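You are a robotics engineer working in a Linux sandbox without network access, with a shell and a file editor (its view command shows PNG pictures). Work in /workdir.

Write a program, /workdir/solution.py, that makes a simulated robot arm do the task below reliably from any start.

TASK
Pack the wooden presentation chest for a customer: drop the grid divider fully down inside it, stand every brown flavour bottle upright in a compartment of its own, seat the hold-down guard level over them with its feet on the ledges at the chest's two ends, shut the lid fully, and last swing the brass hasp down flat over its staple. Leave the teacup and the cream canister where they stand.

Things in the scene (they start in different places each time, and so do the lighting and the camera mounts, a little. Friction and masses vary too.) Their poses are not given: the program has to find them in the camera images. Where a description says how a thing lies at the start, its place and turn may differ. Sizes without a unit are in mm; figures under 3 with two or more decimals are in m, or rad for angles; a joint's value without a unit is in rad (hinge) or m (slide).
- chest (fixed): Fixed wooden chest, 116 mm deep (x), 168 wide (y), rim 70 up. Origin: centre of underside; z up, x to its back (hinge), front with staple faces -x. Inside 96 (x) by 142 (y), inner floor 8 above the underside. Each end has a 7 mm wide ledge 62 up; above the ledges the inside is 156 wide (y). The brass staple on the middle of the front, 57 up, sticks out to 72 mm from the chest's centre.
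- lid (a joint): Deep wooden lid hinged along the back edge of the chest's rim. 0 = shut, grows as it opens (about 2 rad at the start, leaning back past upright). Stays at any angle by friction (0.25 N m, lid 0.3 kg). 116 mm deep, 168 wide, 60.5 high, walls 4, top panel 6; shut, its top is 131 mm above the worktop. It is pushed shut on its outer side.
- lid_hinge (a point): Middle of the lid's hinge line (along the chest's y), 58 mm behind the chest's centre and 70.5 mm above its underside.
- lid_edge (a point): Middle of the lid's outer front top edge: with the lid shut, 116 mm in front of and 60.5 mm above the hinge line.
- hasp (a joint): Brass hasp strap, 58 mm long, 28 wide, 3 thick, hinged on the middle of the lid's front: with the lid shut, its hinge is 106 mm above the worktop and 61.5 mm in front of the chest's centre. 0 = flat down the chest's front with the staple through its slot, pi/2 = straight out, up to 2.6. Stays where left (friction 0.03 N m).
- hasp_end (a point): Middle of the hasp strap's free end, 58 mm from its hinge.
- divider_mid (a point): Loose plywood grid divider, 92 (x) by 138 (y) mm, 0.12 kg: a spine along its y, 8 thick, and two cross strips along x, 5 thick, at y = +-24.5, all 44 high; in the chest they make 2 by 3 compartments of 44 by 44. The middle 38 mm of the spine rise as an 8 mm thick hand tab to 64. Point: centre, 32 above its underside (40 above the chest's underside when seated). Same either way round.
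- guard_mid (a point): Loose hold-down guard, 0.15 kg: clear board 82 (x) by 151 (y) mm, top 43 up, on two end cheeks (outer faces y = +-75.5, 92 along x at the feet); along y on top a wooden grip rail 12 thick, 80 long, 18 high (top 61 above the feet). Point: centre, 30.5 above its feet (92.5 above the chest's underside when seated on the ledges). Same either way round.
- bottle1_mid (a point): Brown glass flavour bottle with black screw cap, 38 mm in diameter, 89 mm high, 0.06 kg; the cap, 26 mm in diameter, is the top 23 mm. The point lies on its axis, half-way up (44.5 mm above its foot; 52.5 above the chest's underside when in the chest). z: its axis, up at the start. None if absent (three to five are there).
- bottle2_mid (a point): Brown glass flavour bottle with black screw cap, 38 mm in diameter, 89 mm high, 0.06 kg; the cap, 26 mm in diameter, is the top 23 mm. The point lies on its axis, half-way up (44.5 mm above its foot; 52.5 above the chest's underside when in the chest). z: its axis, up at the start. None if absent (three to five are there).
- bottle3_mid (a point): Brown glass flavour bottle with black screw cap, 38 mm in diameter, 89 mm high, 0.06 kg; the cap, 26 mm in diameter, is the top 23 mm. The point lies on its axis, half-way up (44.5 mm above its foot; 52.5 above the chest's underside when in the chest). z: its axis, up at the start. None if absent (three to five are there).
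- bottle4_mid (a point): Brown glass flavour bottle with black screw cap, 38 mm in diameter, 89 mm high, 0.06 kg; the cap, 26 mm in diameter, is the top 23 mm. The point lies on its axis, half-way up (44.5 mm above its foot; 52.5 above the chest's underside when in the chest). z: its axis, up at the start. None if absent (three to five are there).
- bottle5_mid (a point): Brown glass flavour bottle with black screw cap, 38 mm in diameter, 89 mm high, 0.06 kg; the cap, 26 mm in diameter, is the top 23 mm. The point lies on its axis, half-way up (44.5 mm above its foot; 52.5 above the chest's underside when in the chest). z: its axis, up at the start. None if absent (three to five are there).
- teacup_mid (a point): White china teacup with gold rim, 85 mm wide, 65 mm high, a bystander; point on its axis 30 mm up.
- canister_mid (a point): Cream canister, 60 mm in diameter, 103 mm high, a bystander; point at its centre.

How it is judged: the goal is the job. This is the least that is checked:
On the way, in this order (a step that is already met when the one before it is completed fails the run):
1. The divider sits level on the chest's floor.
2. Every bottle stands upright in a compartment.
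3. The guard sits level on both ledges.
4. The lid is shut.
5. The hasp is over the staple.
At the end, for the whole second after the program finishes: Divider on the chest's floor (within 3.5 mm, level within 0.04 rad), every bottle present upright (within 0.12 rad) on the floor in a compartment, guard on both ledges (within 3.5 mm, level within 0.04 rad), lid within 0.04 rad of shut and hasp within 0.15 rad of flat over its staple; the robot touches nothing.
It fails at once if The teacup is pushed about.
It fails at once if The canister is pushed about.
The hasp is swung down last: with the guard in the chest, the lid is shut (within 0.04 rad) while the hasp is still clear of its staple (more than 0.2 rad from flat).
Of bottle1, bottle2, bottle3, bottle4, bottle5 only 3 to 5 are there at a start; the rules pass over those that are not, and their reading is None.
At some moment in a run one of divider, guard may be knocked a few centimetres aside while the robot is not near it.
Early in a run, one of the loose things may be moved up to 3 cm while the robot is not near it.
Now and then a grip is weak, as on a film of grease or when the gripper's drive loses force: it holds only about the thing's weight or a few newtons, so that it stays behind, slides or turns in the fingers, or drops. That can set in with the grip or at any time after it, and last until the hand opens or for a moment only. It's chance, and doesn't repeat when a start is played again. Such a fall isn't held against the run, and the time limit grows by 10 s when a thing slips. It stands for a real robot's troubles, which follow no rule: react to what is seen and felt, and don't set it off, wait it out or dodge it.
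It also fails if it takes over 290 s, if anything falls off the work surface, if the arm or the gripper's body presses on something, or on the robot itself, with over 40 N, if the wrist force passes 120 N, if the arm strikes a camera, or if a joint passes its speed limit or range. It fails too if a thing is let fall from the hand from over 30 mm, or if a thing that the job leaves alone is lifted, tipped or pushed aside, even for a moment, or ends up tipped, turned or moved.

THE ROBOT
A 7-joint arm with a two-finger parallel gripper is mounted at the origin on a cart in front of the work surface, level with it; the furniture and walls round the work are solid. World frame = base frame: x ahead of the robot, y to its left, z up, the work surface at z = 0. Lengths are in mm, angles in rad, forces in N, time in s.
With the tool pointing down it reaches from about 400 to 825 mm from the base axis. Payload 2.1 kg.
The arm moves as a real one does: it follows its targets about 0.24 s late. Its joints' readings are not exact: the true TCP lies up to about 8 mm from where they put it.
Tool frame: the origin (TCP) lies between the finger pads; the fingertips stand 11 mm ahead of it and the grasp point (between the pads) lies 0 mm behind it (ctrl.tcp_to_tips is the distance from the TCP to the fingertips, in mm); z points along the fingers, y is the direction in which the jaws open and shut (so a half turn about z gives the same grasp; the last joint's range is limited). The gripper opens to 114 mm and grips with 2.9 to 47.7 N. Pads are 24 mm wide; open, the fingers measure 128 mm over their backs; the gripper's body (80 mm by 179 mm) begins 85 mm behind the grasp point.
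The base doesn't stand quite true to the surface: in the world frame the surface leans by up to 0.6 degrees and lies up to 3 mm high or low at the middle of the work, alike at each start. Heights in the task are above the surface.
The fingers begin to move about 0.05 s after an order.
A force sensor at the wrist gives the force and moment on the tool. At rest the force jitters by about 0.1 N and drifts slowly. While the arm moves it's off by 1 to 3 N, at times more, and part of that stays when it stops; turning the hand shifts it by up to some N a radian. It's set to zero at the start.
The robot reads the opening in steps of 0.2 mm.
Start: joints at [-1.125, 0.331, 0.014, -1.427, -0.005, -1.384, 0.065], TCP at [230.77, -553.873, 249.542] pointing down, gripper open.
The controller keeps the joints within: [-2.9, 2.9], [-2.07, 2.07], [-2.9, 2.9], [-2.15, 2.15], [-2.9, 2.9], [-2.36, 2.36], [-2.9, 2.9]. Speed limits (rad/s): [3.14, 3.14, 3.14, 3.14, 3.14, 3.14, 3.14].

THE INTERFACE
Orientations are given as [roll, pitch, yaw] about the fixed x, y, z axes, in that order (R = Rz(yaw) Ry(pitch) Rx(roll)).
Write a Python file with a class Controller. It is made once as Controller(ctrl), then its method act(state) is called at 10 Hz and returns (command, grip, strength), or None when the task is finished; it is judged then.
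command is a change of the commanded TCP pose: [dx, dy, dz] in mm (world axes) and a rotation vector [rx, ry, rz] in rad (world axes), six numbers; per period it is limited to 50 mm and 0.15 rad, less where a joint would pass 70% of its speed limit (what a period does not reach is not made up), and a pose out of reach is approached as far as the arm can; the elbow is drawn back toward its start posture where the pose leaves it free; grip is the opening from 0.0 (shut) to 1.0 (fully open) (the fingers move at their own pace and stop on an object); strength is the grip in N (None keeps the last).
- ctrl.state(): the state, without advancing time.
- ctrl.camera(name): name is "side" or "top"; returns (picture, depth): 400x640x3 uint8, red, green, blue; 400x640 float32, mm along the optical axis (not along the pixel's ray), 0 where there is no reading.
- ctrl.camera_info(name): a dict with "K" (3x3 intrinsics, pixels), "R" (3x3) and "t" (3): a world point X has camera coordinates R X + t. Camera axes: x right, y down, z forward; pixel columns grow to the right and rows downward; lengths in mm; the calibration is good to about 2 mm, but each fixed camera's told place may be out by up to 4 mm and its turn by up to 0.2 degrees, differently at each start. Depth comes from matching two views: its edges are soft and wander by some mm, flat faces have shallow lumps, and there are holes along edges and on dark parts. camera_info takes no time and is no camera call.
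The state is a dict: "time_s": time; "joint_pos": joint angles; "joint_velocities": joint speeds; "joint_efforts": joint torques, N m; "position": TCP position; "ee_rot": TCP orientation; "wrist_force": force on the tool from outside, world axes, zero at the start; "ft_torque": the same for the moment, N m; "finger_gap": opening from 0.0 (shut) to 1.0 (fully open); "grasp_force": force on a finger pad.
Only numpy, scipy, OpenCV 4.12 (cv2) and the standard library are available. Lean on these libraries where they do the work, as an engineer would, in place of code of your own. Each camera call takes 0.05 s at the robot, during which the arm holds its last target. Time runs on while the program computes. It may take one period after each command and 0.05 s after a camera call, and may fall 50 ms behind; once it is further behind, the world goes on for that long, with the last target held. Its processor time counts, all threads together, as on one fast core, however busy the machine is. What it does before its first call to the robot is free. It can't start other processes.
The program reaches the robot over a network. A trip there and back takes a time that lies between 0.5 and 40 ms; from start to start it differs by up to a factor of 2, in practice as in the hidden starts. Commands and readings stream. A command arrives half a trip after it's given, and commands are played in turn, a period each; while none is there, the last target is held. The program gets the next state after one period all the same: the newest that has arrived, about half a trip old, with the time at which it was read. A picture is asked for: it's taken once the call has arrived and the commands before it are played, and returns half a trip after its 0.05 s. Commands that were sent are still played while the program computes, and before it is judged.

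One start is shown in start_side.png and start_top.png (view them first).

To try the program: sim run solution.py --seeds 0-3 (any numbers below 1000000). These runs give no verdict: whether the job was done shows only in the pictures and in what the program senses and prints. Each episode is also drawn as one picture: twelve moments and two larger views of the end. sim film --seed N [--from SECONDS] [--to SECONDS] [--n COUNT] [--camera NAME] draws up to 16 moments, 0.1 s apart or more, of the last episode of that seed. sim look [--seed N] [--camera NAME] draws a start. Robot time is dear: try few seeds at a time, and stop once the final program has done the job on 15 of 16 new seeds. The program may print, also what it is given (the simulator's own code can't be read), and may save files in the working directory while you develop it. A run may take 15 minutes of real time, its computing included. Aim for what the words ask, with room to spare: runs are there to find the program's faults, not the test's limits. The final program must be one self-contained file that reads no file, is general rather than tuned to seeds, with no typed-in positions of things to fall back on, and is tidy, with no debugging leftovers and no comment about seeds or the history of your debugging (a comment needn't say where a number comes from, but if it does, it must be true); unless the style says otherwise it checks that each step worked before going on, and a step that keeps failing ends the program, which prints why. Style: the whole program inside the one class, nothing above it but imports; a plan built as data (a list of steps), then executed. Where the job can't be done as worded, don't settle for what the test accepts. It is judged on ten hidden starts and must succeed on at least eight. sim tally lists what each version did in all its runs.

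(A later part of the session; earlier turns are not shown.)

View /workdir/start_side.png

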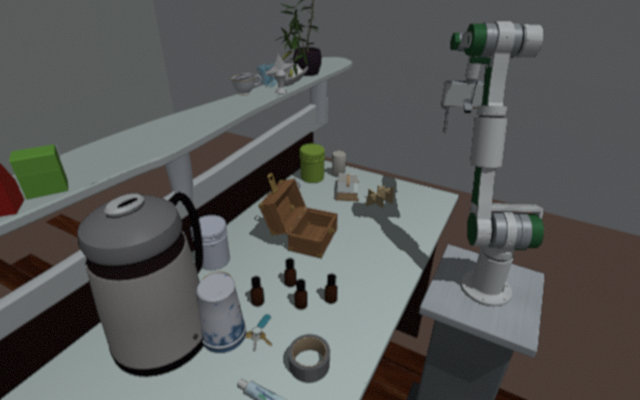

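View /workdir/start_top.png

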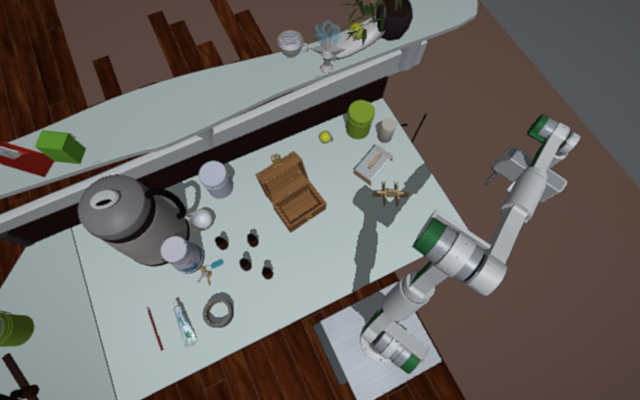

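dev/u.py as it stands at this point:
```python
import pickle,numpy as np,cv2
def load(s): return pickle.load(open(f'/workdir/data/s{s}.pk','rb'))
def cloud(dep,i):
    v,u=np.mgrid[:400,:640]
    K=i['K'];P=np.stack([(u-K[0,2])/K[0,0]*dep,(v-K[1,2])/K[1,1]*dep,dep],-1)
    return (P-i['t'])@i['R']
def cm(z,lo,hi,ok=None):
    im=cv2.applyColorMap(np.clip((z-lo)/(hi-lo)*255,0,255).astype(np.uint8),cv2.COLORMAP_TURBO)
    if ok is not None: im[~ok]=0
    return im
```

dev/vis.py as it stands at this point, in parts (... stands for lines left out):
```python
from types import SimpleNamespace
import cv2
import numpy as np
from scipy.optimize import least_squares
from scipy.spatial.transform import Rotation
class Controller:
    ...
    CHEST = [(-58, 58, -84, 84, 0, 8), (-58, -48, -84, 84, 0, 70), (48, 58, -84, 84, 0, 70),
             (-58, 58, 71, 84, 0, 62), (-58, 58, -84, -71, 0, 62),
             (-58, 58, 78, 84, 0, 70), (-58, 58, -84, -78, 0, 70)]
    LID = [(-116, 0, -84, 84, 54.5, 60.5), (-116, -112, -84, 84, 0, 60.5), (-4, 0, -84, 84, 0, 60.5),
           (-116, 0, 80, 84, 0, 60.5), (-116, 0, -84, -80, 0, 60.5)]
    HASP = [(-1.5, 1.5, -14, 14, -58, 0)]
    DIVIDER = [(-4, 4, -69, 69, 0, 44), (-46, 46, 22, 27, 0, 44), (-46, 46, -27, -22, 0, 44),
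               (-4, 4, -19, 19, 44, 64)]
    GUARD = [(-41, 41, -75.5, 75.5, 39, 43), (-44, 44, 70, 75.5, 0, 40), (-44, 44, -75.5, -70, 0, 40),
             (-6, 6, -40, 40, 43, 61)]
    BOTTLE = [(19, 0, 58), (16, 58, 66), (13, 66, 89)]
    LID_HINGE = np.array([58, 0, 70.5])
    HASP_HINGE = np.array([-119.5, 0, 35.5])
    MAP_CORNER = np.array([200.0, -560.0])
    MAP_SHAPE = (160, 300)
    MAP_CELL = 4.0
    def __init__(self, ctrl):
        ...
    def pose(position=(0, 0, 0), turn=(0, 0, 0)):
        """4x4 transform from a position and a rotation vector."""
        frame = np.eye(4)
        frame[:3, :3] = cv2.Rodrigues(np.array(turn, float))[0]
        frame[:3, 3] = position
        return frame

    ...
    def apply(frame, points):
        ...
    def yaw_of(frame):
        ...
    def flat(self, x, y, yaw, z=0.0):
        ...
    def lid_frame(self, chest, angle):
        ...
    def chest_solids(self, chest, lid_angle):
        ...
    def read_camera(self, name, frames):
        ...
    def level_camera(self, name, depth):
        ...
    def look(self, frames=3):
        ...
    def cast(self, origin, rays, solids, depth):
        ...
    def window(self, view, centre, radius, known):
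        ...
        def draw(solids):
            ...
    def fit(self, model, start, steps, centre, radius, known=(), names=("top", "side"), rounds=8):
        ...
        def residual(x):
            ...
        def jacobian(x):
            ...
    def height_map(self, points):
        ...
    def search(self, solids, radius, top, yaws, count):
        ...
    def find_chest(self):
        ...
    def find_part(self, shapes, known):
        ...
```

```bash
cd /workdir; cat > solution.py <<'E'
from types import SimpleNamespace

import cv2
import numpy as np
from scipy.optimize import least_squares
from scipy.spatial.transform import Rotation


class Controller:
    """Packs the presentation chest: divider, bottles, guard, lid, hasp.

    Things are found by matching drawn models to the depth pictures. That is too coarse for
    the 2 mm fits, so the chest is then located by touch, and each loose thing is centred
    under the hand by a pinch at right angles to the grip that carries it.

    Lengths are in mm, in a frame whose z = 0 is the work surface. A hand pose is
    (x, y, z, yaw, lean about x, lean about y). Actions are generators that yield once a period.
    """

    class Fault(Exception):
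        """A step did not work."""

    # Shapes: boxes are (x0, x1, y0, y1, z0, z1), upright cylinders (radius, z0, z1).
    CHEST = [(-58, 58, -84, 84, 0, 8), (-58, -48, -84, 84, 0, 70), (48, 58, -84, 84, 0, 70),
             (-58, 58, 71, 84, 0, 62), (-58, 58, -84, -71, 0, 62),
             (-58, 58, 78, 84, 0, 70), (-58, 58, -84, -78, 0, 70)]
    LID = [(-116, 0, -84, 84, 54.5, 60.5), (-116, -112, -84, 84, 0, 60.5), (-4, 0, -84, 84, 0, 60.5),
           (-116, 0, 80, 84, 0, 60.5), (-116, 0, -84, -80, 0, 60.5)]
    HASP_SWEEP = [(-175, -116, -14, 14, 15, 65)]
    LID_HINGE = (58, 0, 70.5)
    COMPARTMENTS = [(x, y) for y in (-49, 0, 49) for x in (26, -26)]

    # handle: its size along the thing's x and y; shoulder, top: where it begins and ends;
    # seat: height of the thing's underside in the chest; mouth: the heights at which it can catch.
    DIVIDER = SimpleNamespace(
        name="divider", handle=(8, 38), shoulder=44, top=64, radius=72, seat=8, mouth=(70, 62),
        shapes=[(-4, 4, -69, 69, 0, 44), (-46, 46, 22, 27, 0, 44), (-46, 46, -27, -22, 0, 44),
                (-4, 4, -19, 19, 44, 64)])
    GUARD = SimpleNamespace(
        name="guard", handle=(12, 80), shoulder=43, top=61, radius=89, seat=62, mouth=(70, 70),
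        shapes=[(-41, 41, -75.5, 75.5, 39, 43), (-45, 45, 70, 75.5, 0, 40), (-45, 45, -75.5, -70, 0, 40),
                (-6, 6, -40, 40, 43, 61)])
    BOTTLE = SimpleNamespace(
        name="bottle", handle=(26, 26), shoulder=66, top=89, radius=19, seat=8, mouth=(52, 52),
        shapes=[(19, 0, 58), (16, 58, 66), (13, 66, 89)])

    PERIOD = 0.1
    FULL_OPENING = 114.0
    PAD_HALF_WIDTH = 12.0
    FINGER_THICKNESS = 7.0
    WRIST_ROLL_RANGE = 2.55
    PINCH_FORCE, GRIP_FORCE, BUMP_FORCE = 12.0, 35.0, 16.0

    MAP_CORNER = np.array([100.0, -700.0])
    MAP_SHAPE = (225, 350)
    MAP_CELL = 4.0
    MARGINS = (20, 16, 12, 8, 4)

    def __init__(self, ctrl):
        self.ctrl = ctrl
        self.tips = ctrl.tcp_to_tips
        self.surface = np.eye(4)
        self.cameras, self.views, self.remembered = {}, {}, None
        self.chest, self.lid_angle = None, None
        self.contents, self.filled, self.bottle_count = [], set(), 0
        self.terrain = {}
        self.state = self.hand = self.target = self.sent = None
        self.opening, self.strength, self.held_width = self.FULL_OPENING, self.PINCH_FORCE, None
        self.plan = [
            SimpleNamespace(name="find the chest", action=self.survey, tries=3),
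            SimpleNamespace(name="locate the chest by touch", action=self.touch_chest, tries=3),
            SimpleNamespace(name="drop in the divider", action=lambda: self.fit_part(self.DIVIDER), tries=5),
            SimpleNamespace(name="stand the bottles in it", action=self.pack_bottles, tries=8),
            SimpleNamespace(name="seat the guard", action=lambda: self.fit_part(self.GUARD), tries=5),
            SimpleNamespace(name="shut the lid", action=self.shut_lid, tries=3),
            SimpleNamespace(name="swing the hasp down", action=self.close_hasp, tries=3),
        ]
        self.script = self.execute()

    def act(self, state):
        self.state = state
        measured = np.eye(4)
        measured[:3, :3] = Rotation.from_euler("xyz", state["ee_rot"]).as_matrix()
        measured[:3, 3] = state["position"]
        if self.sent is None:
            self.sent = measured
        self.hand = np.linalg.inv(self.surface) @ measured
        try:
            next(self.script)
        except StopIteration:
            return None
        wanted = self.surface @ self.hand_frame(self.target)
        turn = Rotation.from_matrix(wanted[:3, :3] @ self.sent[:3, :3].T).as_rotvec()
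        command = np.r_[wanted[:3, 3] - self.sent[:3, 3], turn]
        self.sent = wanted
        return command, self.opening / self.FULL_OPENING, self.strength

    def execute(self):
        """Run the plan; a step that keeps failing ends the program."""
        self.target = np.r_[self.hand[:3, 3], self.yaw_of(self.hand), 0, 0]
        for step in self.plan:
            for attempt in range(1, step.tries + 1):
                try:
                    yield from step.action()
                    self.report(f"{step.name}: done")
                    break
                except self.Fault as fault:
                    self.report(f"{step.name}, try {attempt}: {fault}")
                    yield from self.back_off()
            else:
                self.report(f"giving up: could not {step.name}")
                return

    def report(self, text):
        print(f"{self.state['time_s']:6.1f} s  {text}")

    # ---------------------------------------------------------------- geometry

    @staticmethod
    def frame(position=(0, 0, 0), turn=(0, 0, 0)):
        """4x4 transform from a position and a rotation vector."""
        frame = np.eye(4)
        frame[:3, :3] = cv2.Rodrigues(np.array(turn, float))[0]
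        frame[:3, 3] = position
        return frame

    @staticmethod
    def apply(frame, points):
        return np.asarray(points, float) @ frame[:3, :3].T + frame[:3, 3]

    @staticmethod
    def yaw_of(frame):
        return np.arctan2(frame[1, 0], frame[0, 0])

    def flat(self, x, y, yaw, z=0.0):
        return self.frame((x, y, z), (0, 0, yaw))

    def leaning(self, pose):
        """Frame for (x, y, z, yaw, lean about x, lean about y)."""
        return self.frame(pose[:3], (pose[4], pose[5], 0)) @ self.frame(turn=(0, 0, pose[3]))

    def hand_frame(self, pose):
        return self.leaning(pose) @ np.diag([1.0, -1, -1, 1])

    def over_chest(self, x, y, z, lean=0.0):
        """Hand pose in the chest's frame, jaws along the chest's length, leaning towards its back."""
        return np.r_[self.apply(self.chest, (x, y, z)), self.yaw_of(self.chest), lean * self.chest[:2, 1]]

    def in_chest_frame(self, point):
        return self.apply(np.linalg.inv(self.chest), point)

    def lid_frame(self, chest, angle):
        return chest @ self.frame(self.LID_HINGE, (0, angle, 0))

    def chest_solids(self, chest, lid_angle):
        return [(self.CHEST, chest), (self.LID, self.lid_frame(chest, lid_angle))]

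    def known_solids(self):
        return self.chest_solids(self.chest, self.lid_angle) + self.contents

    @staticmethod
    def cast(origin, rays, solids, depth):
        """Shorten `depth` to where the rays (3 x n) first meet the solids, a list of (shapes, frame)."""
        for shapes, frame in solids:
            start = np.float32(frame[:3, :3].T @ (origin - frame[:3, 3]))
            way = np.float32(frame[:3, :3].T) @ rays
            inverse = 1 / np.where(way == 0, np.float32(1e-9), way)
            for shape in shapes:
                if len(shape) == 6:
                    faces = np.float32(shape).reshape(3, 2) - start[:, None]
                    a, b = inverse * faces[:, :1], inverse * faces[:, 1:]
                    near, far = np.minimum(a, b).max(0), np.maximum(a, b).min(0)
                else:
                    a, b = inverse[2] * (shape[1] - start[2]), inverse[2] * (shape[2] - start[2])
                    square = way[0] ** 2 + way[1] ** 2 + 1e-12
                    middle = -(start[0] * way[0] + start[1] * way[1]) / square
                    miss = (start[0] * way[1] - start[1] * way[0]) ** 2 / square
                    half = np.sqrt(np.maximum(shape[0] ** 2 - miss, 0) / square)
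                    near = np.maximum(np.minimum(a, b), middle - half)
                    far = np.minimum(np.maximum(a, b), middle + half)
                depth = np.where((near < far) & (near < depth), near, depth)
        return depth

    @staticmethod
    def skin(shapes, spacing=8):
        """Points all over the surface of some shapes."""
        points = []
        for shape in shapes:
            box = shape if len(shape) == 6 else (-shape[0], shape[0], -shape[0], shape[0], *shape[1:])
            low, high = np.reshape(box, (3, 2)).T
            axes = [np.linspace(a, b, int((b - a) / spacing) + 2) for a, b in zip(low, high)]
            grid = np.stack(np.meshgrid(*axes), -1).reshape(-1, 3)
            grid = grid[((grid == low) | (grid == high)).any(1)]
            if len(shape) == 3:
                grid[:, :2] *= shape[0] / np.maximum(np.hypot(*grid[:, :2].T), shape[0])[:, None]
            points.append(grid)
        return np.concatenate(points)

    # ------------------------------------------------------------------ vision

    def level_camera(self, name, depth):
        """Place a camera relative to the work surface; returns that surface as the camera sees it."""
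        info = self.ctrl.camera_info(name)
        told = np.eye(4)
        told[:3, :3], told[:3, 3] = info["R"].T, -info["R"].T @ info["t"]
        v, u = np.indices(depth.shape)
        rays = np.dstack([u, v, np.ones_like(u)]) @ np.linalg.inv(info["K"]).T
        middle = np.array([500.0, 0, 0])
        points = self.apply(told, (rays * depth[..., None])[::3, ::3].reshape(-1, 3)) - middle
        points = points[(np.abs(points) < (260, 450, 20)).all(1)]
        basis = np.c_[points[:, :2], np.ones(len(points))]
        dx, dy, dz = least_squares(lambda c: basis @ c - points[:, 2], np.zeros(3), lambda c: basis,
                                   loss="cauchy", f_scale=2).x
        surface = self.frame(middle + (0, 0, dz), (dy, -dx, 0)) @ self.frame(-middle)
        self.cameras[name] = SimpleNamespace(K=info["K"], rays=np.float32(rays), tilt=(dy, -dx, 0),
                                             frame=np.linalg.inv(surface) @ told)

    def look(self, frames=4):
        """Take fresh pictures with both cameras, averaging several to fill holes in the depth."""
        for name in ("top", "side"):
            shots = [self.ctrl.camera(name) for _ in range(frames)]
            depths = np.array([depth for _, depth in shots])
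            depth = depths.sum(0) / np.maximum((depths > 0).sum(0, dtype=np.float32), 1)
            if name not in self.cameras:
                self.level_camera(name, depth)
            camera = self.cameras[name]
            origin = np.float32(camera.frame[:3, 3])
            rays = cv2.transform(camera.rays, camera.frame[:3, :3])
            points = origin + rays * depth[..., None]
            arm = self.arm_mask(points, depth)
            picture = np.float32(shots[-1][0])
            black = np.percentile(picture[::4, ::4], 0.5, axis=(0, 1))
            white = np.percentile(picture[::4, ::4][np.abs(points[::4, ::4, 2]) < 6], 60, axis=0)
            self.views[name] = SimpleNamespace(
                K=camera.K, frame=camera.frame, origin=origin, rays=rays, depth=depth, points=points, arm=arm,
                valid=(depth > 0) & ~arm & (points[..., 2] > -25),
                colour=(picture - np.float32(black)) / np.float32(white - black))
        top = self.views["top"]
        self.remembered = np.where(top.arm, 0 if self.remembered is None else self.remembered, top.depth)

    def arm_mask(self, points, depth):
        """Pixels that may show the arm: above the fingertips, near the line from the base to the hand."""
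        reach = np.hypot(*self.hand[:2, 3])
        cos, sin = np.float32(self.hand[:2, 3] / reach)
        along = points[..., 0] * cos + points[..., 1] * sin
        across = points[..., 1] * cos - points[..., 0] * sin
        height = points[..., 2] - np.float32(self.hand[2, 3])
        hand = (np.hypot(along - np.float32(reach), across) < 112) & (height > -self.tips - 5)
        links = (along < reach + 70) & (np.abs(across) < 190) & (height > 250)
        base = np.hypot(along, across) < 190
        return cv2.dilate(np.uint8((hand | links | base) & (depth > 0)), np.ones((9, 9))) > 0

    def window(self, view, centre, radius, known=()):
        """The pixels round a place, and a function that draws what their depth would be with given solids."""
        spot = view.K @ self.apply(np.linalg.inv(view.frame), centre)
        r = int(radius * view.K[0, 0] / spot[2]) + 4
        u, v = np.clip((spot[:2] / spot[2]).astype(int), r, np.array(view.depth.shape[::-1]) - r)
        area = np.s_[v - r:v + r, u - r:u + r]
        fine = 4 * r if r < 36 else 2 * r
        rays = np.ascontiguousarray(cv2.resize(view.rays[area], (fine, fine)).reshape(-1, 3).T)
        behind = self.cast(view.origin, rays, known, -view.origin[2] / np.minimum(rays[2], -0.05))

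        def draw(solids):
            sharp = self.cast(view.origin, rays, solids, behind).reshape(fine, fine)
            sharp = cv2.resize(sharp, (2 * r, 2 * r), interpolation=cv2.INTER_AREA)
            return cv2.GaussianBlur(sharp, (0, 0), 1.1)

        return SimpleNamespace(draw=draw, area=area, depth=view.depth[area], valid=view.valid[area], empty=draw([]))

    @staticmethod
    def misfit(windows, solids):
        """Mean depth error where the solids should show; infinite if they are mostly out of sight."""
        errors, expected = [], 0
        for w in windows:
            drawn = w.draw(solids)
            zone = cv2.dilate(np.uint8(w.empty - drawn > 5), np.ones((3, 3))) > 0
            expected += zone.sum()
            errors.append(np.minimum(np.abs(drawn - w.depth), 25)[zone & w.valid])
        errors = np.concatenate(errors)
        return errors.mean() if len(errors) > 0.25 * expected else np.inf

    def fit(self, model, guesses, steps, windows, keep=1):
        """Refine the best guesses at a model's parameters until its drawn depth matches the cameras'."""
        steps, fits = np.array(steps, float), []
        for start in sorted(guesses, key=lambda guess: self.misfit(windows, model(guess)))[:keep]:
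            def residual(x):
                solids = model(start + x * steps)
                return np.concatenate([(w.draw(solids) - w.depth)[w.valid] for w in windows] + [0.1 * x])

            def jacobian(x):
                return np.array([residual(x + e) - residual(x - e) for e in 0.5 * np.eye(len(x))]).T

            best = start + steps * least_squares(residual, np.zeros(len(steps)), jacobian, loss="soft_l1",
                                                 f_scale=4, max_nfev=10, xtol=0.02, ftol=1e-4).x
            fits.append(SimpleNamespace(x=best, misfit=self.misfit(windows, model(best))))
        return min(fits, key=lambda fit: fit.misfit)

    def windows(self, centre, radius, known):
        return [self.window(view, centre, radius, known) for view in self.views.values()]

    def wooden(self, view):
        red, green, blue = cv2.split(view.colour)
        return (red > 0.04 + 1.15 * blue) & (red > green) & view.valid

    def peaks(self, mask, known):
        """Summits, in the top view, of things within reach that the known solids don't explain."""
        view = self.views["top"]
        expected = -view.origin[2] / view.rays[..., 2]
        near = self.window(view, self.apply(self.chest, (0, 0, 60)), 260, known)
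        expected[near.area] = cv2.erode(near.empty, np.ones((3, 3)))
        raised = view.valid & (expected - view.depth > 14)
        heights = cv2.GaussianBlur(np.where(raised, view.points[..., 2], 0), (0, 0), 1.2)
        summit = (heights == cv2.dilate(heights, np.ones((11, 11)))) & (heights > 20) & raised
        points = view.points[summit & (cv2.dilate(np.uint8(mask), np.ones((3, 3))) > 0)]
        return [p for p in np.float64(points) if p[2] < 170 and p[0] > 190 and np.hypot(*p[:2]) < 830]

    def find_chest(self):
        """The chest's (x, y, yaw, lid angle) as each camera sees it."""
        top = self.views["top"]
        mask = self.wooden(top) & (np.abs(top.points[..., 2] - 120) < 80) & (top.points[..., 0] > 200)
        count, labels, stats, _ = cv2.connectedComponentsWithStats(np.uint8(mask))
        if count < 2:
            raise self.Fault("nothing wooden in sight")
        centre = top.points[labels == 1 + stats[1:, cv2.CC_STAT_AREA].argmax()].mean(0, dtype=float)
        guesses = [np.array([centre[0] - 60 * np.cos(yaw), centre[1] - 60 * np.sin(yaw), yaw, 1.95])
                   for yaw in np.arange(-0.9, 0.91, 0.15)]
        seen = {}
        for name, view in self.views.items():
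            fit = self.fit(lambda x: self.chest_solids(self.flat(*x[:3]), x[3]), guesses, (3, 3, 0.03, 0.03),
                           [self.window(view, centre, 170)], keep=3)
            if fit.misfit > 10:
                raise self.Fault(f"the chest's shape doesn't match in the {name} camera")
            seen[name], guesses = fit.x, [fit.x]
        return seen

    def find_part(self, part):
        """Pose of the divider or the guard, or None if it isn't in sight."""
        known, fits = self.known_solids(), []
        for peak in self.peaks(self.wooden(self.views["top"]), known):
            guesses = [np.r_[peak[:2], yaw] for yaw in np.arange(0, np.pi, np.pi / 12)]
            fits.append(self.fit(lambda x: [(part.shapes, self.flat(*x))], guesses, (3, 3, 0.05),
                                 self.windows(peak - (0, 0, 20), 100, known), keep=2))
        best = min(fits, key=lambda fit: fit.misfit, default=None)
        if best is None or best.misfit > 8.5:
            return None
        return np.r_[best.x[:2], 0, best.x[2], 0, 0]

    def find_bottles(self):
        """Poses of the bottles in sight that are not yet packed."""
        known, found = self.known_solids(), []
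        for peak in self.peaks(self.views["top"].colour.mean(2) < 0.4, known):
            windows = self.windows(np.r_[peak[:2], 45], 62, known)
            fit = self.fit(lambda x: [(self.BOTTLE.shapes, self.flat(*x, 0))], [peak[:2]], (3, 3), windows)
            if fit.misfit < 10:
                found.append(np.r_[fit.x, 0, 0, 0, 0])
                known = known + [(self.BOTTLE.shapes, self.leaning(found[-1]))]
        return found

    # --------------------------------------------------------------- clearance

    def map_terrain(self, leave_out=()):
        """Height maps of all obstacles, each widened by one of the margins."""
        view = self.views["top"]
        keep = self.remembered > 0
        for solids, radius in ((self.known_solids(), 230), (leave_out, 130)):
            if solids:
                w = self.window(view, self.apply(solids[0][1], (0, 0, 40)), radius)
                keep[w.area] &= cv2.dilate(np.uint8(w.empty - w.draw(solids) > 3), np.ones((5, 5))) == 0
        lid = self.lid_frame(self.chest, self.lid_angle)
        points = np.concatenate([view.origin + view.rays[keep] * self.remembered[keep, None]] + [
            self.apply(frame, self.skin(shapes, 4)) for shapes, frame in self.known_solids() + [(self.HASP_SWEEP, lid)]])
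        heights = np.zeros(self.MAP_SHAPE, np.float32)
        points = points[points[:, 2] > 12]
        np.maximum.at(heights, self.cells(points), np.float32(points[:, 2]))
        for margin in self.MARGINS:
            size = 2 * int(margin / self.MAP_CELL) + 1
            self.terrain[margin] = cv2.dilate(heights, cv2.getStructuringElement(cv2.MORPH_ELLIPSE, (size, size)))

    def cells(self, points):
        cells = np.rint((points[:, :2] - self.MAP_CORNER) / self.MAP_CELL).astype(int)
        return tuple(np.clip(cells, 0, np.array(self.MAP_SHAPE) - 1).T)

    def hand_points(self, opening):
        """The hand's surface in its own frame: fingers, their slides, body with its camera, and wrist."""
        inner, outer = opening / 2, opening / 2 + self.FINGER_THICKNESS + 1
        return np.concatenate([
            self.skin([(-12, 12, inner, outer, -74, self.tips), (-12, 12, -outer, -inner, -74, self.tips)], 5),
            self.skin([(-14, 14, -outer - 22, outer + 22, -85, -74), (-25, 25, -90, 90, -190, -85),
                       (-60, -25, -30, 30, -130, -85), (40, -290, -190)], 9)])

    def headroom(self, pose, points, margin):
        """Least height above the terrain of points fixed to the hand."""
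        points = self.apply(self.hand_frame(pose), points)
        return (points[:, 2] - self.terrain[margin][self.cells(points)]).min()

    def clearance(self, pose, points):
        """The widest margin by which the hand misses everything, or 0."""
        return next((margin for margin in self.MARGINS if self.headroom(pose, points, margin) > 3), 0)

    def cruise_height(self, start, end, points, spare):
        """Lowest height at which the hand can go level from one pose to another."""
        count = int(max(np.hypot(*(end - start)[:2]) / 14, np.abs(end - start)[3:].max() / 0.14)) + 2
        return spare + max(pose[2] - self.headroom(pose, points, 12) for pose in np.linspace(start, end, count))

    def free_spot(self, near, radius):
        """The closest place in easy reach with room for a thing of this radius and for the hand above it."""
        heights = self.terrain[4]
        low, tall = (cv2.distanceTransform(np.uint8(heights < limit), cv2.DIST_L2, 5) * self.MAP_CELL
                     for limit in (12, 120))
        x, y = np.indices(self.MAP_SHAPE) * self.MAP_CELL + self.MAP_CORNER[:, None, None]
        room = np.minimum(low - radius - 20, tall - 125)
        reachable = (np.abs(np.hypot(x, y) - 540) < 110) & (x > 300) & (np.abs(y) < 390)
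        cost = np.where(reachable, np.hypot(x - near[0], y - near[1]) - 50 * np.minimum(room, 0), np.inf)
        return np.array([x.flat[cost.argmin()], y.flat[cost.argmin()]])

    # ------------------------------------------------------------------ motion

    @property
    def gap(self):
        return self.state["finger_gap"] * self.FULL_OPENING

    def tick(self):
        """Let one period pass, watching the grip on whatever is being carried."""
        yield
        if self.held_width is not None and self.gap < self.held_width - 5:
            self.held_width = None
            raise self.Fault("it slipped out of the fingers")

    def pause(self, seconds):
        for _ in range(round(seconds / self.PERIOD)):
            yield from self.tick()

    def at_height(self, z, pose=None):
        pose = np.array(self.target if pose is None else pose)
        pose[2] = z
        return pose

    def move(self, goal, speed=260.0, turn_rate=0.9, bump=BUMP_FORCE):
        """Straight move with a soft start and stop; a hard bump ends it."""
        start, way = self.target.copy(), goal - self.target
        distance, angle = np.linalg.norm(way[:3]), np.linalg.norm(way[3:])
        if distance < 0.05 and angle < 1e-3:
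            return
        duration = max(distance / speed, angle / turn_rate, np.sqrt(distance) / 22)
        rest = self.state["wrist_force"]
        for s in np.linspace(0, 1, int(duration / self.PERIOD) + 2)[1:]:
            self.target = start + way * s * s * (3 - 2 * s)
            yield from self.tick()
            if np.linalg.norm(self.state["wrist_force"] - rest) > bump:
                self.target[:3] = self.hand[:3, 3]
                raise self.Fault("the hand bumped into something")

    def settle(self, tolerance=1.5):
        """Wait for the arm to catch up with its target."""
        for _ in range(18):
            yield from self.tick()
            error = np.linalg.inv(self.hand) @ self.hand_frame(self.target)
            if np.linalg.norm(error[:3, 3]) < tolerance and np.abs(error[:3, :3] - np.eye(3)).max() < 0.012:
                return

    def resynchronise(self):
        """With the hand free and at rest, take up any difference between it and its target."""
        yield from self.pause(1.0)
        self.sent = self.surface @ self.hand
        yield from self.settle()

    def feel(self, way, speed, force):
        """Creep along a vector until something pushes back; returns where the hand stopped, or None."""
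        start, length = self.target.copy(), np.linalg.norm(way)
        direction = np.array(way) / length
        rest = self.state["wrist_force"]
        for gone in np.arange(1, np.ceil(length / speed / self.PERIOD) + 1) * speed * self.PERIOD:
            self.target[:3] = start[:3] + direction * min(gone, length)
            yield from self.tick()
            if (rest - self.state["wrist_force"]) @ direction > force:
                contact = self.hand[:3, 3].copy()
                self.target[:3] += direction * ((contact - self.target[:3]) @ direction)
                return contact
        return None

    def feel_down(self, z, speed=10.0, force=2.5):
        return (yield from self.feel((0, 0, z - self.target[2]), speed, force))

    def set_jaws(self, opening):
        self.opening = opening
        for _ in range(12):
            yield
            if abs(self.gap - opening) < 1.5:
                return

    def close_on(self, width, strength):
        """Close gently on something of a known width."""
        self.strength = strength
        self.opening = min(self.opening, width + 12)
        for _ in range(25):
            before = self.gap
            self.opening = max(self.opening - 4, 0)
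            yield
            if self.opening < width - 12 + 8 * (width < 16) and abs(self.gap - before) < 0.3:
                break
        self.opening = 0.0
        yield
        if abs(self.gap - width) > 3:
            gap = self.gap
            yield from self.set_jaws(min(gap + 10, self.FULL_OPENING))
            raise self.Fault(f"the jaws closed to {gap:.1f} mm, not {width} mm")

    def release(self):
        self.held_width = None
        yield from self.set_jaws(min(self.gap + 9, self.FULL_OPENING))

    def travel(self, goal, lowest=0.0):
        """Take the empty hand to above a pose, over everything on the way."""
        points = self.hand_points(max(self.opening, self.gap))
        height = max(self.cruise_height(self.target, goal, points, 22), goal[2], lowest)
        yield from self.move(self.at_height(max(height, self.target[2])))
        yield from self.move(self.at_height(height, goal))

    def back_off(self):
        """After a fault: put down what is still held, and rise clear."""
        try:
            if self.held_width is not None:
                yield from self.feel_down(20, 20, 4)
        except self.Fault as fault:
            self.report(fault)
        yield from self.release()
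        yield from self.move(self.at_height(max(self.target[2], 230)), speed=120, bump=np.inf)
        yield from self.resynchronise()

    def stand_aside(self, side):
        """Park the hand to the left (1) or right (-1) of the chest, out of the cameras' way."""
        yield from self.travel(np.array([330, side * 330, 260, side * 0.5, 0, 0]))
        yield from self.settle(5)

    # ---------------------------------------------------------------- handling

    def wrist_yaws(self, position, yaws):
        """The turns of the given yaws that the last joint can make at a position."""
        bearing = np.arctan2(position[1], position[0])
        yaws = bearing + (np.array(yaws) - bearing + np.pi) % (2 * np.pi) - np.pi
        return yaws[np.abs(yaws - bearing) < self.WRIST_ROLL_RANGE]

    def plan_grasp(self, part, pose):
        """Hand poses for the centring pinch (None if there is no room for it) and for the grip."""
        turns = np.arange(0, 2 * np.pi, np.pi / (12 if part is self.BOTTLE else 1))
        z = pose[2] + part.shoulder + self.tips + 2
        across, along = (self.hand_points(width + 22) for width in part.handle)
        options = []
        for yaw in self.wrist_yaws(pose, pose[3] + turns):
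            grip = np.r_[pose[:2], z, yaw, 0, 0]
            room = self.clearance(grip, along)
            options.append((room > 0, False, room, -abs(yaw), None, grip))
            for other in self.wrist_yaws(pose, (yaw - np.pi / 2, yaw + np.pi / 2)):
                pinch = np.r_[pose[:2], z + 3, other, 0, 0]
                both = min(room, self.clearance(pinch, across))
                effort = abs(other - self.target[3]) + abs(other - yaw) + abs(yaw - self.yaw_of(self.chest))
                options.append((both > 0, both > 0, both, -effort, pinch, grip))
        clear, *_, pinch, grip = max(options, key=lambda option: option[:4])
        if not clear:
            raise self.Fault(f"no room for the hand round the {part.name}")
        return pinch, grip

    def reach_down(self, pose):
        """Lower the open hand round a handle."""
        yield from self.travel(self.at_height(pose[2] + 26, pose))
        yield from self.move(self.at_height(pose[2] + 26))
        yield from self.settle(3)
        if (yield from self.feel_down(pose[2], 35, 5)) is not None:
            raise self.Fault("a finger landed on something")

    def pick(self, part, pose):
        """Centre a thing under the hand and grip it. Returns the hand's height above its underside."""
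        self.map_terrain([(part.shapes, self.leaning(pose))])
        pinch, grip = self.plan_grasp(part, pose)
        if pinch is None:
            self.report(f"moving the {part.name} to where the hand has room")
            self.opening = part.handle[1] + 22
            yield from self.reach_down(self.at_height(grip[2] + 2, grip))
            yield from self.settle()
            yield from self.take_hold(part.handle[1])
            pose = yield from self.set_down(part, grip[2] + 2 - pose[2])
            self.look()
            return (yield from self.pick(part, pose))
        self.opening = part.handle[0] + 22
        yield from self.reach_down(pinch)
        yield from self.settle(1.0)
        yield from self.close_on(part.handle[0], self.PINCH_FORCE)
        grip[:2] = self.hand[:2, 3]
        yield from self.set_jaws(part.handle[1] + 14)
        above = self.cruise_height(pinch, grip, self.hand_points(self.opening), 3)
        yield from self.move(self.at_height(max(above, pinch[2])))
        yield from self.move(self.at_height(self.target[2], grip))
        yield from self.move(self.at_height(pinch[2]), speed=120)
        if part is self.BOTTLE:
            yield from self.move(self.at_height(grip[2] - 1))
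            hold = grip[2] - 1 - pose[2]
        else:
            yield from self.settle()
            contact = yield from self.feel_down(grip[2] - 14)
            if contact is None:
                raise self.Fault(f"the fingertips didn't find the {part.name}")
            yield from self.move(self.at_height(contact[2] + 1.5))
            hold = part.shoulder + self.tips + 1.5
        yield from self.settle(0.8)
        yield from self.take_hold(part.handle[1])
        return hold

    def take_hold(self, width):
        yield from self.close_on(width, self.GRIP_FORCE)
        self.held_width = self.gap

    def carry(self, part, hold, goal):
        """Take the held thing to above a pose, as low as the things on the way allow."""
        load = self.apply(self.frame((0, 0, hold), (np.pi, 0, 0)), self.skin(part.shapes, 6))
        points = np.concatenate([self.hand_points(self.gap), load])
        here = self.in_chest_frame(self.target[:3])
        routes = [[goal]]
        if abs(here[1]) > 84:
            there = self.in_chest_frame(goal[:3])
            routes += [[np.r_[self.over_chest(x, np.sign(here[1]) * (102 + part.radius + out), 0)[:3], goal[3:]], goal]
                       for x in (there[0], -60) for out in (0, 50)]
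        best = None
        for route in routes:
            legs, cost = [], 0
            for start, end in zip([self.target] + route, route):
                height = self.cruise_height(start, end, points, 8)
                height += 14 * (height > hold + 12)
                legs.append(self.at_height(height, end))
                cost += (np.hypot(*(end - start)[:2]) + 20) * (60 + height - hold)
            if best is None or cost < best[0]:
                best = cost, legs
        for leg in best[1]:
            yield from self.move(self.at_height(max(leg[2], self.target[2])), speed=130)
            yield from self.move(self.at_height(self.target[2], leg), speed=150)

    def set_down(self, part, hold):
        """Stand the held thing on a free part of the surface; returns its pose."""
        goal = np.r_[self.free_spot(self.target, part.radius), hold, self.target[3], 0, 0]
        yield from self.carry(part, hold, goal)
        yield from self.move(self.at_height(min(self.target[2], hold + 25)), speed=120)
        yield from self.settle()
        yield from self.feel_down(hold - 12, 14, 3)
        yield from self.release()
        yield from self.move(self.at_height(part.top + 110))
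        yield from self.settle(5)
        return self.at_height(0, goal)

    def insert(self, part, hold, x, y):
        """Lower the held thing to its seat in the chest, shifting a little whenever it catches."""
        seat = self.over_chest(x, y, part.seat + hold)
        yield from self.carry(part, hold, seat)
        for dx, dy in ((0, 0), (2, 0), (-2, 0), (0, 2.5), (0, -2.5), (2.5, 2.5), (-2.5, 2.5), (-2.5, -2.5), (2.5, -2.5)):
            start = self.over_chest(x + dx, y + dy, part.mouth[0] + hold + 5)
            yield from self.move(self.at_height(max(self.target[2], start[2])), speed=80)
            yield from self.move(self.at_height(self.target[2], start), speed=80)
            yield from self.move(start, speed=80)
            yield from self.settle(0.5)
            contact = yield from self.feel_down(part.mouth[1] + hold - 7, 12, 3)
            if contact is None and part.mouth[1] > part.seat + 20:
                contact = yield from self.feel_down(seat[2] + 3, 40, 7)
            if contact is None:
                contact = yield from self.feel_down(seat[2] - 10, 10, 3)
            short = 0 if contact is None else contact[2] - seat[2]
            self.report(f"the {part.name} stopped {short:.1f} mm above its seat {contact is None}")
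            if short < (part.mouth[1] - part.seat) / 2:
                break
        else:
            yield from self.set_down(part, hold)
            raise self.Fault(f"the {part.name} won't go in")
        yield from self.pause(0.2)
        yield from self.release()

    def height_by_touch(self, x, y, expected):
        """How far above the expected height the fingertips meet something in the chest, or None."""
        yield from self.move(self.over_chest(x, y, expected + self.tips + 10), speed=120)
        yield from self.set_jaws(0)
        yield from self.settle()
        contact = yield from self.feel_down(expected + self.tips - 8)
        return None if contact is None else contact[2] - self.tips - expected

    # ------------------------------------------------------------------- steps

    def survey(self):
        self.look(5)
        tilt = np.mean([camera.tilt for camera in self.cameras.values()], axis=0)
        self.surface = self.frame((500, 0, 0), tilt) @ self.frame((-500, 0, 0))
        seen = self.find_chest()
        self.chest, self.lid_angle = self.flat(*seen["top"][:3]), seen["top"][3]
        self.cameras["side"].frame[:2, 3] += (seen["top"] - seen["side"])[:2]
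        self.look()
        self.bottle_count = len(self.find_bottles())
        self.report(f"{self.bottle_count} bottles in sight")
        self.map_terrain()
        yield from self.move(self.at_height(self.target[2] + 10))
        yield from self.resynchronise()

    def touch_wall(self, start, direction):
        """Where, in the chest's frame, the hand stops when it creeps towards a wall."""
        yield from self.move(self.over_chest(*start))
        yield from self.settle(2.5)
        contact = yield from self.feel(self.chest[:3, :3] @ direction * 32, 12, 2.5)
        if contact is None:
            raise self.Fault("no wall where the chest's should be")
        return self.in_chest_frame(contact)

    def touch_chest(self):
        """Touch the floor, the back wall twice and both ends; bring the cameras into line with the result."""
        self.opening = 0.0
        yield from self.travel(self.over_chest(0, 0, 110))
        yield from self.move(self.over_chest(0, 0, 40))
        floor = yield from self.height_by_touch(0, 0, 8)
        if floor is None:
            raise self.Fault("no floor where the chest's should be")
        self.surface = self.surface @ self.frame((0, 0, floor))
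        self.target[2] -= floor
        z, back, end = 52 + self.tips, 48 - self.PAD_HALF_WIDTH, 71 - self.FINGER_THICKNESS
        right = yield from self.touch_wall((10, -end + 13, z), (0, -1, 0))
        first = yield from self.touch_wall((back - 13, -48, z), (1, 0, 0))
        yield from self.move(self.over_chest(first[0] - 8, -48, z))
        second = yield from self.touch_wall((first[0] - 6, 48, z), (1, 0, 0))
        left = yield from self.touch_wall((10, right[1] + 2 * end - 7, z), (0, 1, 0))
        yield from self.move(self.over_chest(0, 40, z))
        yaw = np.arctan2(first[0] - second[0], second[1] - first[1])
        centre = np.array([(first[0] + second[0]) / 2 - back, (left[1] + right[1]) / 2 - 10 * yaw])
        self.report(f"touch floor {floor:.1f} {centre.round(2)} yaw {yaw:.4f} length {left[1] - right[1] - 2 * end:.2f}")
        if abs(left[1] - right[1] - 2 * end) > 4 or abs(yaw) > 0.06:
            raise self.Fault("the walls aren't where the chest's should be")
        touched = self.chest @ self.flat(*centre, yaw)
        for camera in self.cameras.values():
            camera.frame[:2, 3] += (touched - self.chest)[:2, 3]
        self.chest = touched
        yield from self.move(self.over_chest(0, 0, 150))

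    def approach(self, find, name):
        """Find a thing, hover over it, and find it again in case it has been knocked meanwhile."""
        for side in (0, 1, -1):
            if side:
                yield from self.stand_aside(side)
            self.look()
            self.map_terrain()
            pose = find()
            if pose is not None:
                break
        else:
            raise self.Fault(f"can't see the {name}")
        yield from self.travel(np.r_[pose[:2], 200, self.target[3], 0, 0])
        yield from self.settle(8)
        self.look()
        again = find()
        self.report(f"{name} {pose.round(2)} {None if again is None else (again - pose).round(2)}")
        return pose if again is None else again

    def fit_part(self, part):
        """Put the divider or the guard in the chest, and check by touch that it is fully down."""
        pose = yield from self.approach(lambda: self.find_part(part), part.name)
        hold = yield from self.pick(part, pose)
        yield from self.insert(part, hold, 0, 0)
        proud = yield from self.height_by_touch(0, 0, part.seat + part.top)
        self.report(f"proud {proud}")
        if proud is None or abs(proud) > 2:
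            raise self.Fault(f"the {part.name} isn't on its seat")
        self.contents.append((part.shapes, self.chest @ self.frame((0, 0, part.seat))))
        yield from self.move(self.at_height(200))

    def next_bottle(self):
        bottles = self.find_bottles()
        self.bottle_count = max(self.bottle_count, len(bottles) + len(self.filled))
        return min(bottles, key=lambda pose: np.hypot(*(pose[:2] - self.chest[:2, 3])), default=None)

    def pack_bottles(self):
        while len(self.filled) < self.bottle_count:
            pose = yield from self.approach(self.next_bottle, "bottle")
            hold = yield from self.pick(self.BOTTLE, pose)
            place = next(place for place in self.COMPARTMENTS if place not in self.filled)
            yield from self.insert(self.BOTTLE, hold, *place)
            self.filled.add(place)
            self.contents.append((self.BOTTLE.shapes, self.chest @ self.frame((*place, self.BOTTLE.seat))))
            yield from self.move(self.at_height(200))

    def lid_point(self, angle, from_hinge):
        """A point on the lid's outer top, in the chest's frame."""
        return self.apply(self.lid_frame(np.eye(4), angle), (-from_hinge, 0, 60.5))

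    def shut_lid(self):
        """Push the lid over with the open fingers, one each side of the hasp, then press it down."""
        self.opening = self.FULL_OPENING
        corner = np.array([self.PAD_HALF_WIDTH, 0, self.tips])
        start = self.lid_point(self.lid_angle, 116) + corner + (16, 0, -14)
        self.map_terrain()
        yield from self.travel(self.over_chest(*start), lowest=260)
        yield from self.move(self.over_chest(*start), speed=120)
        yield from self.settle(3)
        for angle in np.arange(self.lid_angle - 0.05, 0.1, -0.04):
            x, _, z = self.lid_point(angle, np.interp(angle, (0.8, 1.6), (92, 102))) + corner
            goal = self.over_chest(x, 0, max(z, start[2]) if angle > 1 else z)
            self.target += (goal - self.target) * min(1, 6 / np.linalg.norm((goal - self.target)[:3]))
            yield from self.tick()
        yield from self.settle(3)
        contact = yield from self.feel_down(131 + self.tips - 10, 10, 8)
        self.report(f"lid {None if contact is None else contact[2] - self.tips - 131}")
        if contact is None or contact[2] - self.tips > 131 + 1.8:
            raise self.Fault("the lid isn't down")
        self.lid_angle = 0.0
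        yield from self.move(self.at_height(131 + self.tips + 7))

    def close_hasp(self):
        """Sweep the hasp forward off the lid, press it down, and push it flat on the chest's front."""
        nose = -self.PAD_HALF_WIDTH
        yield from self.move(self.over_chest(-25, 0, self.target[2]))
        yield from self.move(self.over_chest(-25, 0, 138 + self.tips))
        yield from self.set_jaws(0)
        yield from self.move(self.over_chest(nose - 85, 0, 139 + self.tips, lean=0.2), speed=60, turn_rate=0.2)
        yield from self.move(self.over_chest(nose - 85, 0, 82 + self.tips, lean=0.2), speed=45)
        yield from self.move(self.over_chest(nose - 72, 0, 76 + self.tips), speed=20, turn_rate=0.12)
        yield from self.settle()
        contact = yield from self.feel(self.chest[:3, 0] * 22, 8, 6)
        gap = None if contact is None else nose - 63 - self.in_chest_frame(contact)[0]
        self.report(f"hasp {gap}")
        yield from self.move(self.over_chest(nose - 75, 0, 80 + self.tips, lean=0.05), speed=20)
        yield from self.move(self.over_chest(nose - 75, 0, 200, lean=0.05), speed=100)
        yield from self.settle(5)
        if gap is None or abs(gap) > 2.5:
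            raise self.Fault("the hasp isn't flat")
E
cat > dev/tail.py <<'E'

import pickle, traceback, os
np.set_printoptions(suppress=True, linewidth=200)
_Base = Controller
class Controller(_Base):
    def __init__(self, ctrl):
        self.L=[]; self.looks=[]; self.msgs=[]
        outer=self
        class C:
            tcp_to_tips=ctrl.tcp_to_tips
            def camera(s,n):
                r=ctrl.camera(n); outer.looks[-1][n].append((r[0],r[1].astype(np.float16)) ); return r
            def camera_info(s,n): return ctrl.camera_info(n)
        super().__init__(C())
        self.infos={n:ctrl.camera_info(n) for n in ('top','side')}
    def look(self,*a,**k):
        self.looks.append(dict(top=[],side=[],t=self.state['time_s'],hand=self.hand.copy(),chest=self.chest,lid=self.lid_angle,contents=list(self.contents),filled=set(self.filled),frames={n:c.frame.copy() for n,c in self.cameras.items()}))
        return super().look(*a,**k)
    def act(self, st):
        try: r=super().act(st)
        except Exception: traceback.print_exc(); r=None
        self.L.append(dict(st,target=self.target.copy(),hand=self.hand,opening=self.opening,strength=self.strength,held=self.held_width))
        if len(self.L)%100==0: pickle.dump(self.L,open('/workdir/data/log_%s.pk'%TAG,'wb'))
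        if r is None:
            pickle.dump(self.L,open('/workdir/data/log_%s.pk'%TAG,'wb'))
            pickle.dump((self.infos,self.looks),open('/workdir/data/looks_%s.pk'%TAG,'wb'))
        return r
E
cat > dev/run.sh <<'E'
#!/bin/bash
# usage: run.sh seed [extra tail]
cd /workdir
(cat solution.py; echo "TAG='$1$3'"; cat dev/tail.py; [ -n "$2" ] && cat $2) > dev/r_$1$3.py
sim run dev/r_$1$3.py --seeds $1
E
chmod +x dev/run.sh
cat > dev/t4.py <<'E'
import sys,time;sys.path.insert(0,'dev');sys.path.insert(0,'.')
from u import *
from solution import Controller
cv2.setNumThreads(1)
np.set_printoptions(suppress=True,linewidth=200,precision=2)
class M:
    tcp_to_tips=11.
    def __init__(s,d): s.d=d;s.k=0
    def camera(s,n): s.k+=1;return s.d[n][s.k%6]
    def camera_info(s,n): return s.d[n+'_info']
class C(Controller):
    def fit(s,*a,**k):
        f=super().fit(*a,**k);s.fits.append(round(float(f.misfit),1));return f
if __name__=='__main__':
  for s in range(12):
    d=load(s);c=C(M(d));c.fits=[];t0=time.process_time();c.act(d['state']);print('  ',s,c.fits,round(time.process_time()-t0,2))
    for p in (c.DIVIDER,c.GUARD):
        c.fits=[];t0=time.process_time();x=c.find_part(p);print('   ',x,c.fits,round(time.process_time()-t0,2),end=' ')
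        if x is not None:
            c.map_terrain([(p.shapes,c.leaning(x))]);print(c.plan_grasp(p,x)[0])
        else: print()
    for x in c.find_bottles():
        c.map_terrain([(c.BOTTLE.shapes,c.leaning(x))]);print('      ',*c.plan_grasp(c.BOTTLE,x))
E
OMP_NUM_THREADS=1 OPENBLAS_NUM_THREADS=1 python3 dev/t4.py
```

```text
   0.0 s  4 bottles in sight
   0 [4.9, 5.6, 18.2, 6.0, 6.4, 7.3, 7.6, 15.9, 18.0] 0.52
    [ 481.51 -329.28    0.      0.65    0.      0.  ] [14.5, 15.6, 4.5, 12.3, 14.1, 14.2] 0.46 [ 481.51 -329.28   60.     -0.92    0.      0.  ]
    [ 646.46 -216.19    0.      1.46    0.      0.  ] [16.4, 5.4, 17.5, 17.9, 15.8, 16.5] 0.49 None
       [613.26 229.37  82.    -1.57   0.     0.  ] [613.26 229.37  79.     0.     0.     0.  ]
       [496.37 290.06  82.    -1.57   0.     0.  ] [496.37 290.06  79.     0.     0.     0.  ]
       [409.18 191.29  82.    -1.57   0.     0.  ] [409.18 191.29  79.     0.     0.     0.  ]
       [404.16 396.57  82.    -1.57   0.     0.  ] [404.16 396.57  79.     0.     0.     0.  ]
   0.0 s  5 bottles in sight
   1 [4.4, 7.0, 14.0, 17.1, 5.6, 6.4, 6.4, 5.1, 6.6, 17.4, 15.8, 16.0] 0.51
    [ 358.93 -396.24    0.      0.28    0.      0.  ] [14.9, 16.3, 4.1, 16.3, 12.1, 13.6] 0.41 [ 358.93 -396.24   60.     -1.29    0.      0.  ]
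    [ 454.97 -240.8     0.      2.84    0.      0.  ] [18.4, 3.9, 14.6, 4.0, 15.5, 17.0] 0.49 [ 454.97 -240.8    59.     -1.87    0.      0.  ]
       None [590.23 149.81  79.    -1.31   0.     0.  ]
       [506.62 139.92  82.    -1.05   0.     0.  ] [506.62 139.92  79.     0.52   0.     0.  ]
       [472.35 253.25  82.    -1.31   0.     0.  ] [472.35 253.25  79.     0.26   0.     0.  ]
       [519.05 343.96  82.    -1.31   0.     0.  ] [519.05 343.96  79.     0.26   0.     0.  ]
       [422.75 363.6   82.    -1.31   0.     0.  ] [422.75 363.6   79.     0.26   0.     0.  ]
   0.0 s  5 bottles in sight
   2 [4.6, 5.6, inf, 6.0, 5.7, 6.0, 22.0, 7.7, 6.3] 0.47
    [ 465.68 -327.76    0.      1.38    0.      0.  ] [15.1, 13.9, 15.3, inf, 4.4, 14.3] 0.42 [ 465.68 -327.76   60.     -0.19    0.      0.  ]
    [ 583.22 -243.98    0.      0.61    0.      0.  ] [18.4, 14.7, 5.4, inf, 17.0, 16.3] 0.51 [ 583.22 -243.98   59.     -0.96    0.      0.  ]
       [654.52 288.55  82.    -1.57   0.     0.  ] [654.52 288.55  79.     0.     0.     0.  ]
       [585.88 231.07  82.    -1.57   0.     0.  ] [585.88 231.07  79.     0.     0.     0.  ]
       [516.92 111.73  82.    -1.83   0.     0.  ] [516.92 111.73  79.    -0.26   0.     0.  ]
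       [502.59 220.36  82.    -1.57   0.     0.  ] [502.59 220.36  79.     0.     0.     0.  ]
       [434.31 245.78  82.    -1.57   0.     0.  ] [434.31 245.78  79.     0.     0.     0.  ]
   0.0 s  5 bottles in sight
   3 [5.0, 6.9, 16.0, 6.3, 6.1, 22.1, 6.7, 4.8, 5.3, 16.0] 0.48
    [ 622.75 -232.93    0.      0.21    0.      0.  ] [12.8, 4.6, 17.3, 14.4, 12.9] 0.32 [ 622.75 -232.93   60.     -1.36    0.      0.  ]
    [ 456.85 -412.29    0.      1.11    0.      0.  ] [17.7, 15.7, 4.1, 16.9, 17.2] 0.41 [ 456.85 -412.29   59.     -0.46    0.      0.  ]
       [683.58 202.07  82.    -1.57   0.     0.  ] [683.58 202.07  79.     0.     0.     0.  ]
       [580.35 209.21  82.    -1.31   0.     0.  ] [580.35 209.21  79.     0.26   0.     0.  ]
       [501.35 130.67  82.    -1.31   0.     0.  ] [501.35 130.67  79.     0.26   0.     0.  ]
       [443.72 242.66  82.    -1.31   0.     0.  ] [443.72 242.66  79.     0.26   0.     0.  ]
       [466.84 341.68  82.    -1.31   0.     0.  ] [466.84 341.68  79.     0.26   0.     0.  ]
   0.0 s  4 bottles in sight
   4 [4.6, 6.5, inf, 15.8, 5.4, 5.6, 6.7, 6.5, 17.2, 16.0] 0.54
    [ 410.19 -190.15    0.      2.76    0.      0.  ] [14.6, 17.8, 16.7, 4.2, 20.5, 13.4] 0.43 [ 410.19 -190.15   60.     -1.95    0.      0.  ]
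    [ 574.66 -395.94    0.      1.38    0.      0.  ] [19.1, 6.3, 6.2, 16.8, 20.9, 16.9] 0.49 [ 574.66 -395.94   59.     -0.19    0.      0.  ]
       [628.53 250.99  82.    -1.57   0.     0.  ] [628.53 250.99  79.     0.     0.     0.  ]
       [491.31 179.14  82.    -1.57   0.     0.  ] [491.31 179.14  79.     0.     0.     0.  ]
       [578.4  359.05  82.    -0.52   0.     0.  ] [578.4  359.05  79.     1.05   0.     0.  ]
       [373.68 290.42  82.    -1.57   0.     0.  ] [373.68 290.42  79.     0.     0.     0.  ]
   0.0 s  3 bottles in sight
   5 [5.1, 5.6, 17.3, 17.8, 5.6, 7.3, 22.1, 6.0, 16.1, 15.9] 0.51
    [ 448.63 -316.65    0.      1.85    0.      0.  ] [15.2, 15.8, 15.0, 4.8, 20.8, 13.9] 0.4 [ 448.63 -316.65   60.      0.28    0.      0.  ]
    [ 564.94 -194.86    0.      2.53    0.      0.  ] [18.6, 4.5, 4.2, 17.2, 22.0, 17.1] 0.5 [ 564.94 -194.86   59.     -2.19    0.      0.  ]
       [661.98 246.84  82.    -1.57   0.     0.  ] [661.98 246.84  79.     0.     0.     0.  ]
       [520.79 146.76  82.    -1.57   0.     0.  ] [520.79 146.76  79.     0.     0.     0.  ]
       [460.5  245.9   82.    -1.57   0.     0.  ] [460.5 245.9  79.    0.    0.    0. ]
   0.0 s  4 bottles in sight
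   6 [4.2, 5.7, inf, 16.1, 8.4, 5.6, 5.7, 5.4, 16.2] 0.49
    [ 455.01 -323.88    0.      2.36    0.      0.  ] [14.2, inf, 3.9, 13.9] 0.33 [ 455.01 -323.88   60.     -2.35    0.      0.  ]
    [ 297.05 -320.6     0.      1.69    0.      0.  ] [19.6, inf, 15.3, 3.9] 0.3 [ 297.05 -320.6    59.      0.12    0.      0.  ]
       [597.14 194.45  82.    -1.57   0.     0.  ] [597.14 194.45  79.     0.     0.     0.  ]
       [532.21 278.59  82.    -1.31   0.     0.  ] [532.21 278.59  79.     0.26   0.     0.  ]
       [464.74 296.05  82.    -1.57   0.     0.  ] [464.74 296.05  79.     0.     0.     0.  ]
       [364.84 283.15  82.    -1.57   0.     0.  ] [364.84 283.15  79.     0.     0.     0.  ]
   0.0 s  4 bottles in sight
   7 [5.1, 4.9, 16.9, 5.1, 5.6, 22.7, 12.0, 4.6, 6.1, 15.4] 0.49
    [ 602.85 -384.13    0.      2.67    0.      0.  ] [4.6, 16.6, 20.8, 14.4, 13.6] 0.38 [ 602.85 -384.13   60.     -2.04    0.      0.  ]
    [ 438.72 -206.      0.      0.9     0.      0.  ] [16.5, 4.4, 22.1, 16.3, 17.1] 0.44 [ 438.72 -206.     59.     -0.67    0.      0.  ]
       [679.35 220.5   82.    -1.57   0.     0.  ] [679.35 220.5   79.     0.     0.     0.  ]
       [575.13 226.35  82.    -1.57   0.     0.  ] [575.13 226.35  79.     0.     0.     0.  ]
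       [426.32 199.19  82.    -1.57   0.     0.  ] [426.32 199.19  79.     0.     0.     0.  ]
       [460.65 286.23  82.    -1.57   0.     0.  ] [460.65 286.23  79.     0.     0.     0.  ]
   0.0 s  3 bottles in sight
   8 [4.5, 5.7, 17.2, 9.1, 5.2, 5.3, 16.6, 16.6] 0.37
    [ 456.77 -277.38    0.      2.82    0.      0.  ] [14.5, 4.5, 14.8, 14.2, 13.6, 13.0] 0.39 [ 456.77 -277.38   60.     -1.89    0.      0.  ]
    [ 317.56 -346.02    0.     -0.03    0.      0.  ] [18.6, 17.4, 4.7, 16.2, 16.9, 17.3] 0.56 [ 317.56 -346.02   59.     -1.6     0.      0.  ]
       [530.68 228.9   82.    -1.31   0.     0.  ] [530.68 228.9   79.     0.26   0.     0.  ]
       [482.43 309.91  82.    -1.31   0.     0.  ] [482.43 309.91  79.     0.26   0.     0.  ]
       [374.21 318.65  82.    -1.31   0.     0.  ] [374.21 318.65  79.     0.26   0.     0.  ]
   0.0 s  3 bottles in sight
   9 [5.0, 5.3, 7.5, 18.1, 22.2, 7.2, 5.9, 16.3, 15.8] 0.42
    [ 490.82 -247.74    0.      0.25    0.      0.  ] [3.7, 14.7, 13.8, 13.4] 0.3 [ 490.82 -247.74   60.     -1.32    0.      0.  ]
    [ 331.29 -307.61    0.      2.02    0.      0.  ] [17.1, 4.6, 16.7, 17.3] 0.33 [ 331.29 -307.61   59.     -2.69    0.      0.  ]
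       [578.54 182.75  82.    -2.09   0.     0.  ] [578.54 182.75  79.    -0.52   0.     0.  ]
       [508.64 251.35  82.    -1.31   0.     0.  ] [508.64 251.35  79.     0.26   0.     0.  ]
       [434.14 395.51  82.    -1.31   0.     0.  ] [434.14 395.51  79.     0.26   0.     0.  ]
   0.0 s  3 bottles in sight
   10 [4.9, 5.4, 17.3, 6.3, 6.1, 5.6, 18.3] 0.37
    [ 593.49 -309.36    0.      2.09    0.      0.  ] [13.8, 5.3, 15.6, 14.2] 0.3 [ 593.49 -309.36   60.     -2.63    0.      0.  ]
    [ 337.88 -297.01    0.      1.8     0.      0.  ] [18.6, 16.6, 5.1, 16.3] 0.31 [ 337.88 -297.01   59.      0.23    0.      0.  ]
       [601.67 132.22  82.    -2.09   0.     0.  ] [601.67 132.22  79.    -0.52   0.     0.  ]
       [594.01 315.7   82.    -1.57   0.     0.  ] [594.01 315.7   79.     0.     0.     0.  ]
       [401.86 263.09  82.    -1.57   0.     0.  ] [401.86 263.09  79.     0.     0.     0.  ]
   0.0 s  3 bottles in sight
   11 [4.1, 4.8, 16.8, 16.6, 6.8, 5.3, 6.5, 16.8, 17.5, 15.8, 17.7, 15.9, 16.0] 0.55
    [ 347.86 -399.25    0.      1.      0.      0.  ] [14.3, 17.2, 4.8, 14.0, 14.0, 14.2, 12.6] 0.53 [ 347.86 -399.25   60.     -0.57    0.      0.  ]
    [ 540.96 -334.4     0.      1.31    0.      0.  ] [18.4, 5.5, 16.8, 13.8, 16.5, 17.2, 17.2] 0.65 [ 540.96 -334.4    59.     -0.26    0.      0.  ]
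       [516.93 340.13  82.    -1.83   0.     0.  ] [516.93 340.13  79.    -0.26   0.     0.  ]
       [449.13 341.49  82.    -1.57   0.     0.  ] [449.13 341.49  79.     0.     0.     0.  ]
       [387.48 253.11  82.    -1.57   0.     0.  ] [387.48 253.11  79.     0.     0.     0.  ]
```

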